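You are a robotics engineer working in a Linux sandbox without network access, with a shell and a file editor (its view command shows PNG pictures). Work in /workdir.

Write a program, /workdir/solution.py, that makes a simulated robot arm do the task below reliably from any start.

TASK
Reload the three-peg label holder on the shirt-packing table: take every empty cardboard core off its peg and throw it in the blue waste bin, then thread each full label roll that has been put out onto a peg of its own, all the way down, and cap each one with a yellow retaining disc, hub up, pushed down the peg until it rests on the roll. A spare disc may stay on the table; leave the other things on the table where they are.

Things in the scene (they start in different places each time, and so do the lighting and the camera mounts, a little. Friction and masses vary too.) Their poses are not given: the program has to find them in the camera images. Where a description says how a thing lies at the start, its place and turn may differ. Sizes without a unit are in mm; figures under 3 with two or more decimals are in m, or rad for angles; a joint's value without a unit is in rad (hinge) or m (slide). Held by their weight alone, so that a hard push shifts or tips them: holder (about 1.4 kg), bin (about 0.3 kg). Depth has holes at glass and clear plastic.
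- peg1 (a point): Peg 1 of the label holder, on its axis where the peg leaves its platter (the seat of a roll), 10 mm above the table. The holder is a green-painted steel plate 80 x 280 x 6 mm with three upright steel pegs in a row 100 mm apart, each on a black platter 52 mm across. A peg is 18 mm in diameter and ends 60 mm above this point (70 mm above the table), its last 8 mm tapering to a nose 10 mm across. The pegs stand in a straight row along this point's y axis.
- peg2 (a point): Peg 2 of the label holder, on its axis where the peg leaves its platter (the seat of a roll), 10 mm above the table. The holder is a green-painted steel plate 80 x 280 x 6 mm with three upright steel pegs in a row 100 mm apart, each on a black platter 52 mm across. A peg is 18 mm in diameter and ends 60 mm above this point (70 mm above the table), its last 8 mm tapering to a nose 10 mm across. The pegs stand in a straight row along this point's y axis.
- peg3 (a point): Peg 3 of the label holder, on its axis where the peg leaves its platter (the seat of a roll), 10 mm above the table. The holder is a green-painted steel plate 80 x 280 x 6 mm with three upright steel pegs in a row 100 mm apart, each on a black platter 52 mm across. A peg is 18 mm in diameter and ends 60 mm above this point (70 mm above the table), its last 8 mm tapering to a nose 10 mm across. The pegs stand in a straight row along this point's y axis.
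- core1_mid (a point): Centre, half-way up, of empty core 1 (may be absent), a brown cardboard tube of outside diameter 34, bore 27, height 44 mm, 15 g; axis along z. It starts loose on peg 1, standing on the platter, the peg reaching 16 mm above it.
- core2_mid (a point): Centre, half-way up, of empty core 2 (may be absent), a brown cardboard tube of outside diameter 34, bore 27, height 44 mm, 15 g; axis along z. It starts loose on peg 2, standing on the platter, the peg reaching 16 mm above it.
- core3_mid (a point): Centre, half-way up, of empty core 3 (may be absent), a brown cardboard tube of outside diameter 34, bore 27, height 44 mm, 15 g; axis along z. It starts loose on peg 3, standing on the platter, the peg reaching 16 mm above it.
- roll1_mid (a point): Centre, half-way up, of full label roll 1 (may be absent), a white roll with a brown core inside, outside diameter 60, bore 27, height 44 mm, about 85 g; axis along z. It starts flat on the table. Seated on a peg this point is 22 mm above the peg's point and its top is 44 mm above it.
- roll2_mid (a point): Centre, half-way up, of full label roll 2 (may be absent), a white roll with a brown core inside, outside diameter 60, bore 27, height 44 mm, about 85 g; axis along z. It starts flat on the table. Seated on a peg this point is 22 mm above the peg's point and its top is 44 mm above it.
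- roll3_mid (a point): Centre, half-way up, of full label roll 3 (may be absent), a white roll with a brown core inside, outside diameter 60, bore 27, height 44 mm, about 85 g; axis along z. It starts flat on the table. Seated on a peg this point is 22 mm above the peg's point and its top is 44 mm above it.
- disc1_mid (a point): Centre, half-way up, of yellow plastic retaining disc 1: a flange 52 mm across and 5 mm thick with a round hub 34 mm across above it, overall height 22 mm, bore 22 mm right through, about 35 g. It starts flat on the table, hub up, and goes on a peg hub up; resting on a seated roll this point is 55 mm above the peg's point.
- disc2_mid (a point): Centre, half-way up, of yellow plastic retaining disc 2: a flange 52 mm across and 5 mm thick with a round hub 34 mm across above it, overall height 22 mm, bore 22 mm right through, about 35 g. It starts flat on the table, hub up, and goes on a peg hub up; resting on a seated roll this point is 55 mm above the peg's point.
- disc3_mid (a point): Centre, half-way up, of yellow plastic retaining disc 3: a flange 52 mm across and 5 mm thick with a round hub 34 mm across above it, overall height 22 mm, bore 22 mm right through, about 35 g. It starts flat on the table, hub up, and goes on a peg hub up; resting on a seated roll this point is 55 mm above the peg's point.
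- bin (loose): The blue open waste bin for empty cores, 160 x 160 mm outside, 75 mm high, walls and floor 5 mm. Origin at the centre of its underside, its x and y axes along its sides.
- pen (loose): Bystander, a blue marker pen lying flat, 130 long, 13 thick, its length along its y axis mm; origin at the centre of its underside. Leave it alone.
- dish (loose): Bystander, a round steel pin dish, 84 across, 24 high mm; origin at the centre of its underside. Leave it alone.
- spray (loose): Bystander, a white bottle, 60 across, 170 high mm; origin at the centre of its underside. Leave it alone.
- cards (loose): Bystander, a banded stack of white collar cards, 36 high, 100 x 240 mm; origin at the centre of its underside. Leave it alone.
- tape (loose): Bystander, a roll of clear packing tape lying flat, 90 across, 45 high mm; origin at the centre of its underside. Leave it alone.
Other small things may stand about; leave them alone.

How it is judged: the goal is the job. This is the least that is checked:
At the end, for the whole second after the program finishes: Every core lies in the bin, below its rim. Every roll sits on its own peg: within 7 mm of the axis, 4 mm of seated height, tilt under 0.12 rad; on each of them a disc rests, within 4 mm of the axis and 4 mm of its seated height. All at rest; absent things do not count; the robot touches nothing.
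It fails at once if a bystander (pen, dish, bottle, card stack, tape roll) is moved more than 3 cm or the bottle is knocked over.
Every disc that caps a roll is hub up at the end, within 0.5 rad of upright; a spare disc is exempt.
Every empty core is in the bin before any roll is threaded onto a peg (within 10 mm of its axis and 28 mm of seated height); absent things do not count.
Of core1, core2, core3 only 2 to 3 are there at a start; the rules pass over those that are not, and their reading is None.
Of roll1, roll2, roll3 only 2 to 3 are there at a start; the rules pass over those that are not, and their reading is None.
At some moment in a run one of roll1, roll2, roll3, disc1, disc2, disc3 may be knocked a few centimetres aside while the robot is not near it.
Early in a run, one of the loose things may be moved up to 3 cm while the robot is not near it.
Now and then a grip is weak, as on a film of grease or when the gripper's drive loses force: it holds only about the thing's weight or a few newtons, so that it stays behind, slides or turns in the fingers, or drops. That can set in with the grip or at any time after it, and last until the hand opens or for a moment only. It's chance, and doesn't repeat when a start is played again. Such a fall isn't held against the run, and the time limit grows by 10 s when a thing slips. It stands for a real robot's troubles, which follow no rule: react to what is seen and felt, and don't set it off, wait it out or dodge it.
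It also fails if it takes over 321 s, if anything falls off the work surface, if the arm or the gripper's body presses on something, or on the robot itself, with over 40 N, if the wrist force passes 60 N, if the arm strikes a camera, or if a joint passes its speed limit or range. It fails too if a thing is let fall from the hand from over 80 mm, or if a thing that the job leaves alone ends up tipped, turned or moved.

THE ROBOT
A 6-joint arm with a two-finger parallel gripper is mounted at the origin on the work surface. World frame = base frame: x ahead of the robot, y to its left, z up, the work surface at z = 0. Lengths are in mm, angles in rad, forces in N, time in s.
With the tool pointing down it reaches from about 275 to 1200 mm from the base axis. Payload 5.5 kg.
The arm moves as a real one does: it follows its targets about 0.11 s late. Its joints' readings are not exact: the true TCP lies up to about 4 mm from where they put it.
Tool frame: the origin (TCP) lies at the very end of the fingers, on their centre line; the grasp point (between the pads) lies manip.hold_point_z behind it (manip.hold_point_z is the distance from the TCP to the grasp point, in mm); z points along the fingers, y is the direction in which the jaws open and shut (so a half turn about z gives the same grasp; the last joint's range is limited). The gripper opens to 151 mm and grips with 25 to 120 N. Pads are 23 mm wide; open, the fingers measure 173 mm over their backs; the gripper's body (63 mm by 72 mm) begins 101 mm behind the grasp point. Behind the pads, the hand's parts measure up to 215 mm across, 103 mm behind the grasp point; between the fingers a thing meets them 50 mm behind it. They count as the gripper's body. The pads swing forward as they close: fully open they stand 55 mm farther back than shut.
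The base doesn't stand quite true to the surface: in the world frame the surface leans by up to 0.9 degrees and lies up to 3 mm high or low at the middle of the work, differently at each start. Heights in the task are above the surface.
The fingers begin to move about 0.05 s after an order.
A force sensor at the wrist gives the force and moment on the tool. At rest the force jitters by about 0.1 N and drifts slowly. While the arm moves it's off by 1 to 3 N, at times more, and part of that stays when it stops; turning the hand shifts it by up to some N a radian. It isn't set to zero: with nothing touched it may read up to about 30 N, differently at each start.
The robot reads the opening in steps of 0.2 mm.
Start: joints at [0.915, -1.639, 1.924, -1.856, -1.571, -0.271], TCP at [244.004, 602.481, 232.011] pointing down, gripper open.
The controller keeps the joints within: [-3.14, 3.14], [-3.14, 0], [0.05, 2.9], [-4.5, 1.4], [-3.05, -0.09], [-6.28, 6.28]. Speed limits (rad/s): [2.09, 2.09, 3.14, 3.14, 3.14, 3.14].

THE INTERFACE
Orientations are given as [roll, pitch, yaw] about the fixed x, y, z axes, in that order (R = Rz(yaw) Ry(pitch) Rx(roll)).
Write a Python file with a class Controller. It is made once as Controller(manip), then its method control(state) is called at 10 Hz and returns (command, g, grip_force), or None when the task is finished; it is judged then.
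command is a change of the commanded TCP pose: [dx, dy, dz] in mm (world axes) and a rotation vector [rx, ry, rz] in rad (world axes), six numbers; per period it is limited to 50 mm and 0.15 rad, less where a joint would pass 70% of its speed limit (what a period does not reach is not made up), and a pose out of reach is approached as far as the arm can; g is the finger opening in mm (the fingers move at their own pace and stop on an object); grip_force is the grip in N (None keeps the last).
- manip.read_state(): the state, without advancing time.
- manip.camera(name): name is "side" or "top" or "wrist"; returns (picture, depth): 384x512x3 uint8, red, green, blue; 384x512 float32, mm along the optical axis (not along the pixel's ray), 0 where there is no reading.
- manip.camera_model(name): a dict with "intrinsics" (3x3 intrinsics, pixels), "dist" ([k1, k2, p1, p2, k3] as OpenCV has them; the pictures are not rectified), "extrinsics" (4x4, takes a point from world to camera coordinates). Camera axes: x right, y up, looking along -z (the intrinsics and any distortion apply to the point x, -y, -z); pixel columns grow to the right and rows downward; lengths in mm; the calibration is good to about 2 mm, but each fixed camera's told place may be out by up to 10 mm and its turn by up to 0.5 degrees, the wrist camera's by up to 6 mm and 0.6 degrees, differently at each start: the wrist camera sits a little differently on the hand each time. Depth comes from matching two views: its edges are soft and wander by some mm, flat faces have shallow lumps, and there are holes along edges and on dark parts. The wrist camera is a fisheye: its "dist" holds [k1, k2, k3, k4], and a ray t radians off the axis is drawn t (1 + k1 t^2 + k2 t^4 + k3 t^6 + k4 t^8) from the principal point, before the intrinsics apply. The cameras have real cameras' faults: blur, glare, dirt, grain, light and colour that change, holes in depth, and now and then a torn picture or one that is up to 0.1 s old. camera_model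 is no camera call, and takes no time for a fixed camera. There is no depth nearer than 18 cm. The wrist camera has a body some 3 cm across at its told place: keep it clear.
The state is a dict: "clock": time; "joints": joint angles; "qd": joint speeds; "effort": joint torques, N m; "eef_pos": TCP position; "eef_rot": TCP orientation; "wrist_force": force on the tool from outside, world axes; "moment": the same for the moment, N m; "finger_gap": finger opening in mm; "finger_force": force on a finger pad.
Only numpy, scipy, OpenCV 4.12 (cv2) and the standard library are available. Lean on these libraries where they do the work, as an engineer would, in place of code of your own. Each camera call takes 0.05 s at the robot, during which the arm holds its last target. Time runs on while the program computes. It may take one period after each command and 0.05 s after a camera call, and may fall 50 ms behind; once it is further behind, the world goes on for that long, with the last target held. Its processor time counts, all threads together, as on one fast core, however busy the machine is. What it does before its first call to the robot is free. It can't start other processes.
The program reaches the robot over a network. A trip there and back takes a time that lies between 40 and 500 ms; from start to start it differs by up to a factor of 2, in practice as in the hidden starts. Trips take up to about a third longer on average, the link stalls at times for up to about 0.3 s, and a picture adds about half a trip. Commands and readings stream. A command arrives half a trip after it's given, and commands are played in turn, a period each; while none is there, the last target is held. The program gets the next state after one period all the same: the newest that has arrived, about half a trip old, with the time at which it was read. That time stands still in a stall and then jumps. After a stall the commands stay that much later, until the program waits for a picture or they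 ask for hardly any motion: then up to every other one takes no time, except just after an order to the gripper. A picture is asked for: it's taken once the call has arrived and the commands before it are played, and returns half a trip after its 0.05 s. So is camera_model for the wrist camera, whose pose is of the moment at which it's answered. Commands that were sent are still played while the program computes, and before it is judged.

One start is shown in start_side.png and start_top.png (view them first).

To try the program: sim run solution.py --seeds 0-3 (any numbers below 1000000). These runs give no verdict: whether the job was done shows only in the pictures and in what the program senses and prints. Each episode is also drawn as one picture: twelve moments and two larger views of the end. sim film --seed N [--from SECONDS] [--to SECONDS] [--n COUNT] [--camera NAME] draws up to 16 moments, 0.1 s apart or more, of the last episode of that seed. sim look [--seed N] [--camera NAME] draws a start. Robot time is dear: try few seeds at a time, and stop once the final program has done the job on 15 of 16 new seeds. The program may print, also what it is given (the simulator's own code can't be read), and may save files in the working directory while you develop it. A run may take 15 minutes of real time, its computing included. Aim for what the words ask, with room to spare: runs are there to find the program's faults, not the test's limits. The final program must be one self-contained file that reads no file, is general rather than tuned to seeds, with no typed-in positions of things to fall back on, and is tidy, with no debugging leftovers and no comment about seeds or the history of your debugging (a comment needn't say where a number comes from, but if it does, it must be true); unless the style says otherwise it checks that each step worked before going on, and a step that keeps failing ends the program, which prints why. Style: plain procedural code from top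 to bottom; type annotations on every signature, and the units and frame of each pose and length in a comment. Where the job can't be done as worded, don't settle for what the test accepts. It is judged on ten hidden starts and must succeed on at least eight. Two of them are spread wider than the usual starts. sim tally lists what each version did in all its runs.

View /workdir/start_side.png

View /workdir/start_top.png

```bash
cd /workdir; ls -la; sim --help; sim run --help; sim look --help; sim film --help; nproc; python3 -V
```

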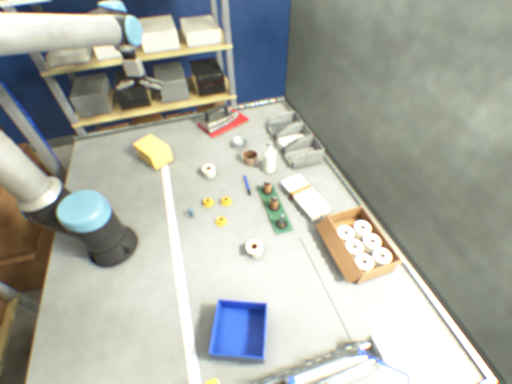

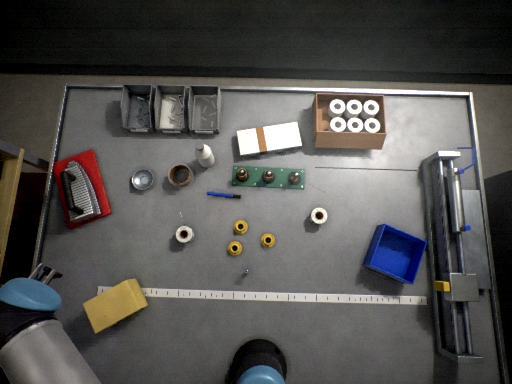

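```text
total 516
drwxr-xr-x  3 agent agent   4096 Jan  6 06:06 .
drwxr-xr-x 23 root  root    4096 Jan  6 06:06 ..
drwxr-xr-x  2 agent agent   4096 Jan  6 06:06 pics
-rw-r--r--  1 agent agent 223114 Jan  1  1970 start_side.png
-rw-r--r--  1 agent agent 289196 Jan  1  1970 start_top.png
usage: sim [-h] {run,look,film,tally} ...

positional arguments:
  {run,look,film,tally}

options:
  -h, --help            show this help message and exit
usage: sim run [-h] [--seeds SEEDS] [--film] program

positional arguments:
  program

options:
  -h, --help     show this help message and exit
  --seeds SEEDS
  --film
usage: sim look [-h] [--seed SEED] [--camera CAMERA]

options:
  -h, --help       show this help message and exit
  --seed SEED
  --camera CAMERA
usage: sim film [-h] [--seed SEED] [--from START] [--to STOP] [--n N]
                [--camera CAMERA]

options:
  -h, --help       show this help message and exit
  --seed SEED
  --from START
  --to STOP
  --n N
  --camera CAMERA
4
Python 3.13.15
```

```bash
cd /workdir; for s in 1 2 3 4 5 6; do sim look --seed $s --camera top; done; sim look --seed 1 --camera wrist; sim look --seed 1; ls -la pics; sim tally; python3 -c "import cv2, scipy, numpy; print(cv2.__version__, scipy.__version__, numpy.__version__)"; python3 -c "import matplotlib"
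```

```text
picture: /workdir/pics/look_1.png
picture: /workdir/pics/look_2.png
picture: /workdir/pics/look_3.png
picture: /workdir/pics/look_4.png
picture: /workdir/pics/look_5.png
picture: /workdir/pics/look_6.png
picture: /workdir/pics/look_7.png
picture: /workdir/pics/look_8.png
total 2268
drwxr-xr-x 2 agent agent   4096 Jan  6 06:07 .
drwxr-xr-x 3 agent agent   4096 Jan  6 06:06 ..
-rw-r--r-- 1 agent agent 249210 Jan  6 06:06 look_1.png
-rw-r--r-- 1 agent agent 389070 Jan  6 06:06 look_2.png
-rw-r--r-- 1 agent agent 276386 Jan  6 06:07 look_3.png
-rw-r--r-- 1 agent agent 239997 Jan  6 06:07 look_4.png
-rw-r--r-- 1 agent agent 247298 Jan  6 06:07 look_5.png
-rw-r--r-- 1 agent agent 391594 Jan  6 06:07 look_6.png
-rw-r--r-- 1 agent agent 271434 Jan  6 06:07 look_7.png
-rw-r--r-- 1 agent agent 234023 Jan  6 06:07 look_8.png
no runs yet
4.12.0 1.16.1 2.3.5
Traceback (most recent call last):
  File "<string>", line 1, in <module>
    import matplotlib
ModuleNotFoundError: No module named 'matplotlib'
```

```bash
cd /workdir; python3 -c "
import cv2, numpy as np
im=[cv2.imread(f'pics/look_{i}.png') for i in range(1,9)]
print([i.shape for i in im])
im=[cv2.resize(i,(640,480)) for i in im]
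cv2.imwrite('m.png',np.vstack([np.hstack(im[0:3]),np.hstack(im[3:6]),np.hstack(im[6:8]+[im[0]*0])]))"
```

View /workdir/m.png

```text
[(384, 512, 3), (384, 512, 3), (384, 512, 3), (384, 512, 3), (384, 512, 3), (384, 512, 3), (384, 512, 3), (384, 512, 3)]
```

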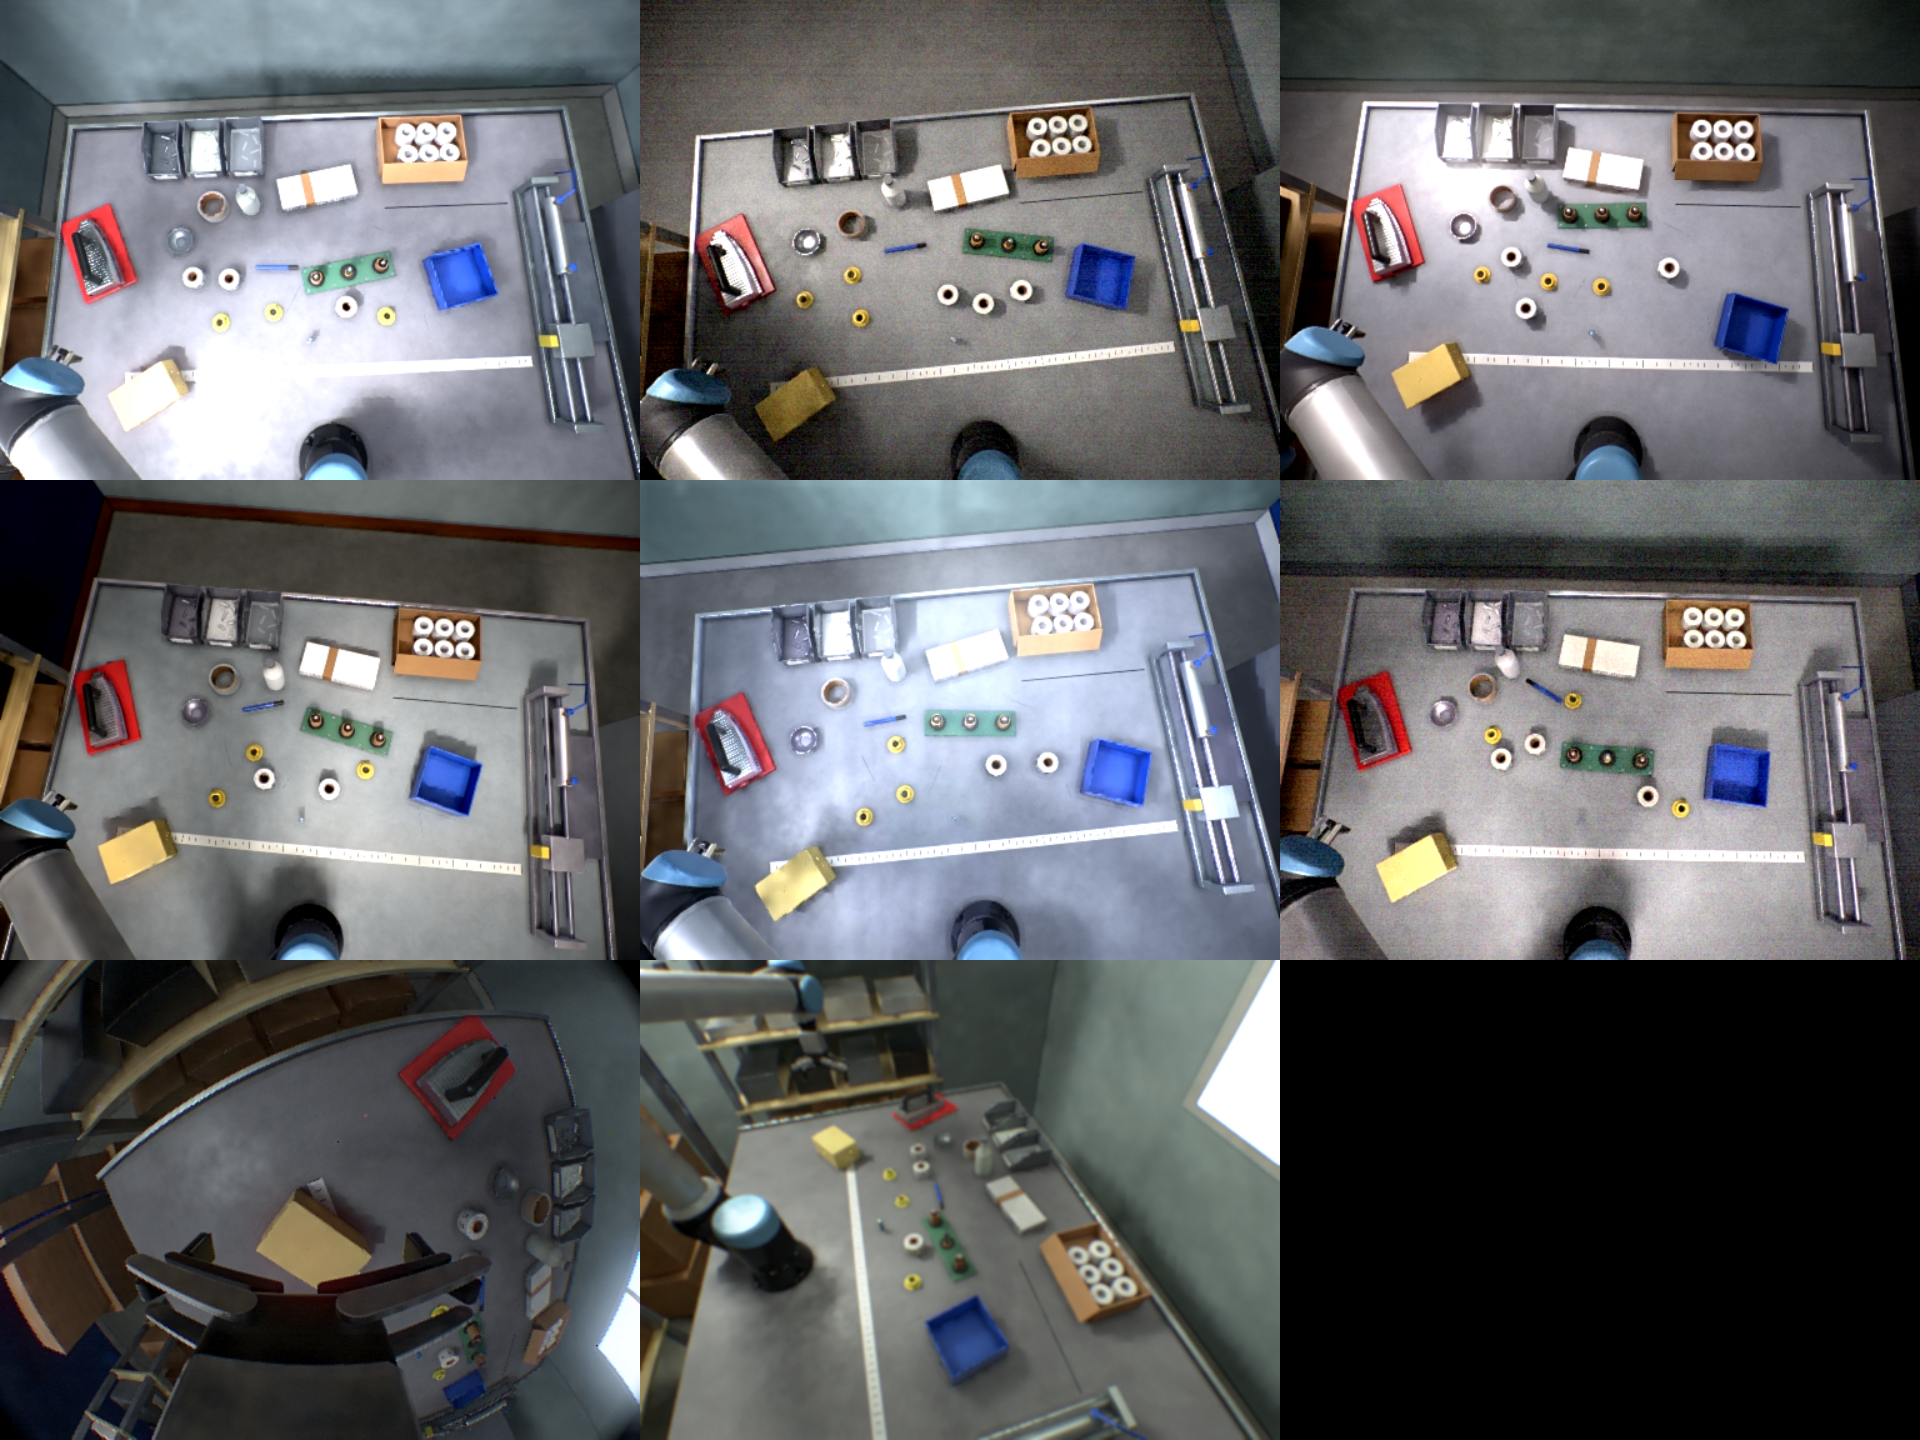

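```bash
mkdir -p /workdir/dev /workdir/data; cd /workdir; cat > dev/probe1.py <<'E'
import numpy as np, pickle, time, cv2
from scipy.spatial.transform import Rotation as Rot
class Controller:
    def __init__(s, manip):
        s.m=manip; s.gen=s.run(); s.log=[]; s.shots=[]; s.g=151
    def control(s, st):
        s.st=st
        try: c=next(s.gen)
        except StopIteration:
            pickle.dump((s.shots,s.log),open(f'/workdir/data/p1_{int(time.time())}.pkl','wb')); return None
        s.log.append((st,c,s.g))
        return c,s.g,40
    def shot(s,n):
        t0=s.m.read_state()['clock']
        im,d=s.m.camera(n); t1=s.m.read_state()['clock']; cm=s.m.camera_model(n); st=s.m.read_state()
        s.shots.append((n,im,d,cm,st)); print(n,t0,t1,st['clock'],np.round(st['eef_pos'],2),np.round(st['eef_rot'],4),st['finger_gap'])
        return im,d,cm
    def move(s,p,yaw,v=25):
        R=Rot.from_euler('xyz',[np.pi,0,yaw])
        dp=np.array(p)-s.p; dr=(R*s.R.inv()).as_rotvec()
        n=int(max(np.linalg.norm(dp)/v,np.linalg.norm(dr)/0.1)*1.5)+2
        u=np.linspace(0,1,n+1); u=3*u*u-2*u**3
        for k in np.diff(u): yield np.r_[dp*k,dr*k]
        s.p=np.array(p,float); s.R=R
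        for i in range(8): yield np.zeros(6)
    def run(s):
        print(s.st, s.m.hold_point_z, [a for a in dir(s.m) if a[0]!='_'])
        s.p=np.array(s.st['eef_pos']); s.R=Rot.from_euler('xyz',s.st['eef_rot'])
        for n in ['top','top','side','wrist']:
            im,d,cm=s.shot(n); print(cm)
        y0=s.st['eef_rot'][2]
        yield from s.move([480,200,230],y0); s.shot('wrist'); s.shot('top')
        for y in [-np.pi/2*0+np.pi/2*np.round(y0/(np.pi/2))]:
            yield from s.move([480,100,200],y); s.shot('wrist')
            s.g=80
            yield from s.move([520,0,140],y); s.shot('wrist'); s.shot('top')
            s.g=55
            yield from s.move([560,0,100],y); s.shot('wrist')
            s.g=34
            yield from s.move([560,0,100],y-1.57); s.shot('wrist')
            s.g=0
            yield from s.move([560,0,100],y-3.1); s.shot('wrist')
            s.g=80
            yield from s.move([500,-250,130],y-1.57); s.shot('wrist')
E
sim run dev/probe1.py --seeds 1
```

```text
seed 1: ran (22.03 s)
  peaks (forces smoothed over 0.04 s; joint_speed as a share of its limit): {'wrist_N': 1.31, 'joint_speed': 0.39}
  printed:
    {'clock': 0.0, 'joints': array([ 0.91500488, -1.6386868 ,  1.92420519, -1.85631947, -1.57079109,
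           -0.27098597]), 'qd': array([-0.00018443,  0.00040722, -0.00166385,  0.00040445,  0.00212212,
            0.00175054]), 'effort': array([-6.42130794e-01, -3.96861913e+01, -4.73119473e+01, -4.58628913e+00,
            7.08413417e-03,  2.94078000e-02]), 'eef_pos': array([244.00166037, 602.48838035, 232.00148002]), 'eef_rot': array([-3.14158889e+00, -5.98717410e-06,  1.18599085e+00]), 'wrist_force': array([ 0.6069084 , -4.22141498, -1.86920546]), 'moment': array([-0.03977507,  0.02043333, -0.04956224]), 'finger_force': 0.0, 'finger_gap': 150.809} 18.0 ['Unreachable', 'camera', 'camera_model', 'hold_point_z', 'read_state']
    top 0.0 0.1167 0.1167 [244.02 602.5  232.  ] [-3.1416 -0.      1.186 ] 150.809
    {'intrinsics': array([[312.088,   0.   , 254.596],
           [  0.   , 311.704, 193.084],
           [  0.   ,   0.   ,   1.   ]]), 'dist': array([-5.351e-02,  6.217e-02,  3.000e-05,  8.800e-04, -2.040e-02]), 'extrinsics': array([[-3.90819189e-02, -9.99174737e-01, -1.10656498e-02,
             5.28272646e+01],
           [ 9.76206825e-01, -4.05426733e-02,  2.13017668e-01,
            -6.03180395e+02],
           [-2.13290503e-01, -2.47722368e-03,  9.76985683e-01,
            -1.08494464e+03],
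           [ 0.00000000e+00,  0.00000000e+00,  0.00000000e+00,
             1.00000000e+00]])}
    top 0.1167 0.2917 0.2917 [243.99 602.48 232.03] [ 3.1416 -0.      1.186 ] 150.809
    {'intrinsics': array([[312.088,   0.   , 254.596],
           [  0.   , 311.704, 193.084],
           [  0.   ,   0.   ,   1.   ]]), 'dist': array([-5.351e-02,  6.217e-02,  3.000e-05,  8.800e-04, -2.040e-02]), 'extrinsics': array([[-3.90819189e-02, -9.99174737e-01, -1.10656498e-02,
             5.28272646e+01],
           [ 9.76206825e-01, -4.05426733e-02,  2.13017668e-01,
            -6.03180395e+02],
           [-2.13290503e-01, -2.47722368e-03,  9.76985683e-01,
            -1.08494464e+03],
           [ 0.00000000e+00,  0.00000000e+00,  0.00000000e+00,
             1.00000000e+00]])}
    side 0.2917 0.45 0.45 [244.05 602.46 232.01] [3.1416 0.     1.1859] 150.809
    {'intrinsics': array([[267.2       ,   0.        , 258.47142857],
           [  0.        , 267.2       , 197.44285714],
           [  0.        ,   0.        ,   1.        ]]), 'dist': array([-0.0299,  0.    ,  0.    ,  0.    ,  0.    ]), 'extrinsics': array([[ 9.58325925e-01, -2.83896717e-01, -3.18445643e-02,
            -5.80800133e+02],
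           [ 2.35618501e-01,  7.22441729e-01,  6.50047591e-01,
            -1.89795178e+02],
           [-1.61540535e-01, -6.30460627e-01,  7.59225957e-01,
            -1.07043648e+03],
           [ 0.00000000e+00,  0.00000000e+00,  0.00000000e+00,
             1.00000000e+00]])}
    wrist 0.45 0.6 0.675 [244.01 602.51 232.03] [-3.1416 -0.      1.186 ] 150.809
    {'intrinsics': array([[198.5376,   0.    , 255.18  ],
           [  0.    , 198.5568, 198.5688],
           [  0.    ,   0.    ,   1.    ]]), 'dist': array([-2.252e-02,  2.300e-03, -1.790e-03, -1.000e-05]), 'extrinsics': array([[ 9.26891074e-01, -3.75330410e-01,  1.44521662e-04,
            -6.06969689e+00],
           [ 3.57388325e-01,  8.82464734e-01, -3.05826058e-01,
            -5.56790833e+02],
           [ 1.14658284e-01,  2.83519094e-01,  9.52087392e-01,
            -6.56971755e+02],
           [ 0.00000000e+00,  0.00000000e+00,  0.00000000e+00,
             1.00000000e+00]])}
    wrist 4.3833 4.5583 4.6333 [480.02 199.99 230.06] [ 3.1415e+00 -1.0000e-04  1.1860e+00] 150.809
    top 4.6333 4.7833 4.7833 [480.01 200.   229.99] [-3.1416 -0.      1.1861] 150.809
    wrist 6.3917 6.55 6.625 [479.99 100.01 200.  ] [3.1416 0.     1.5709] 150.809
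    wrist 8.325 8.5 8.575 [ 5.1999e+02 -1.0000e-02  1.4001e+02] [-3.1416  0.      1.5708] 80.065
    top 8.575 8.725 8.725 [ 5.2000e+02 -1.0000e-02  1.4001e+02] [ 3.1416 -0.      1.5708] 80.065
    wrist 10.025 10.1833 10.2667 [5.6001e+02 2.0000e-02 1.0000e+02] [ 3.1416 -0.      1.5708] 54.970000000000006
    wrist 13.5583 13.725 13.8 [5.5999e+02 2.0000e-02 1.0001e+02] [ 3.1416e+00 -0.0000e+00  8.0000e-04] 33.938
    wrist 16.9917 17.1667 17.2417 [ 5.6003e+02 -7.0000e-02  1.0004e+02] [-3.1415 -0.     -1.5293] 0.0
    wrist 20.4333 20.6167 20.7 [ 500.01 -249.97  130.  ] [-3.1416e+00 -0.0000e+00  8.0000e-04] 80.065
seed 1 drawn, picture: /workdir/pics/film_1_1.png
1 run
```

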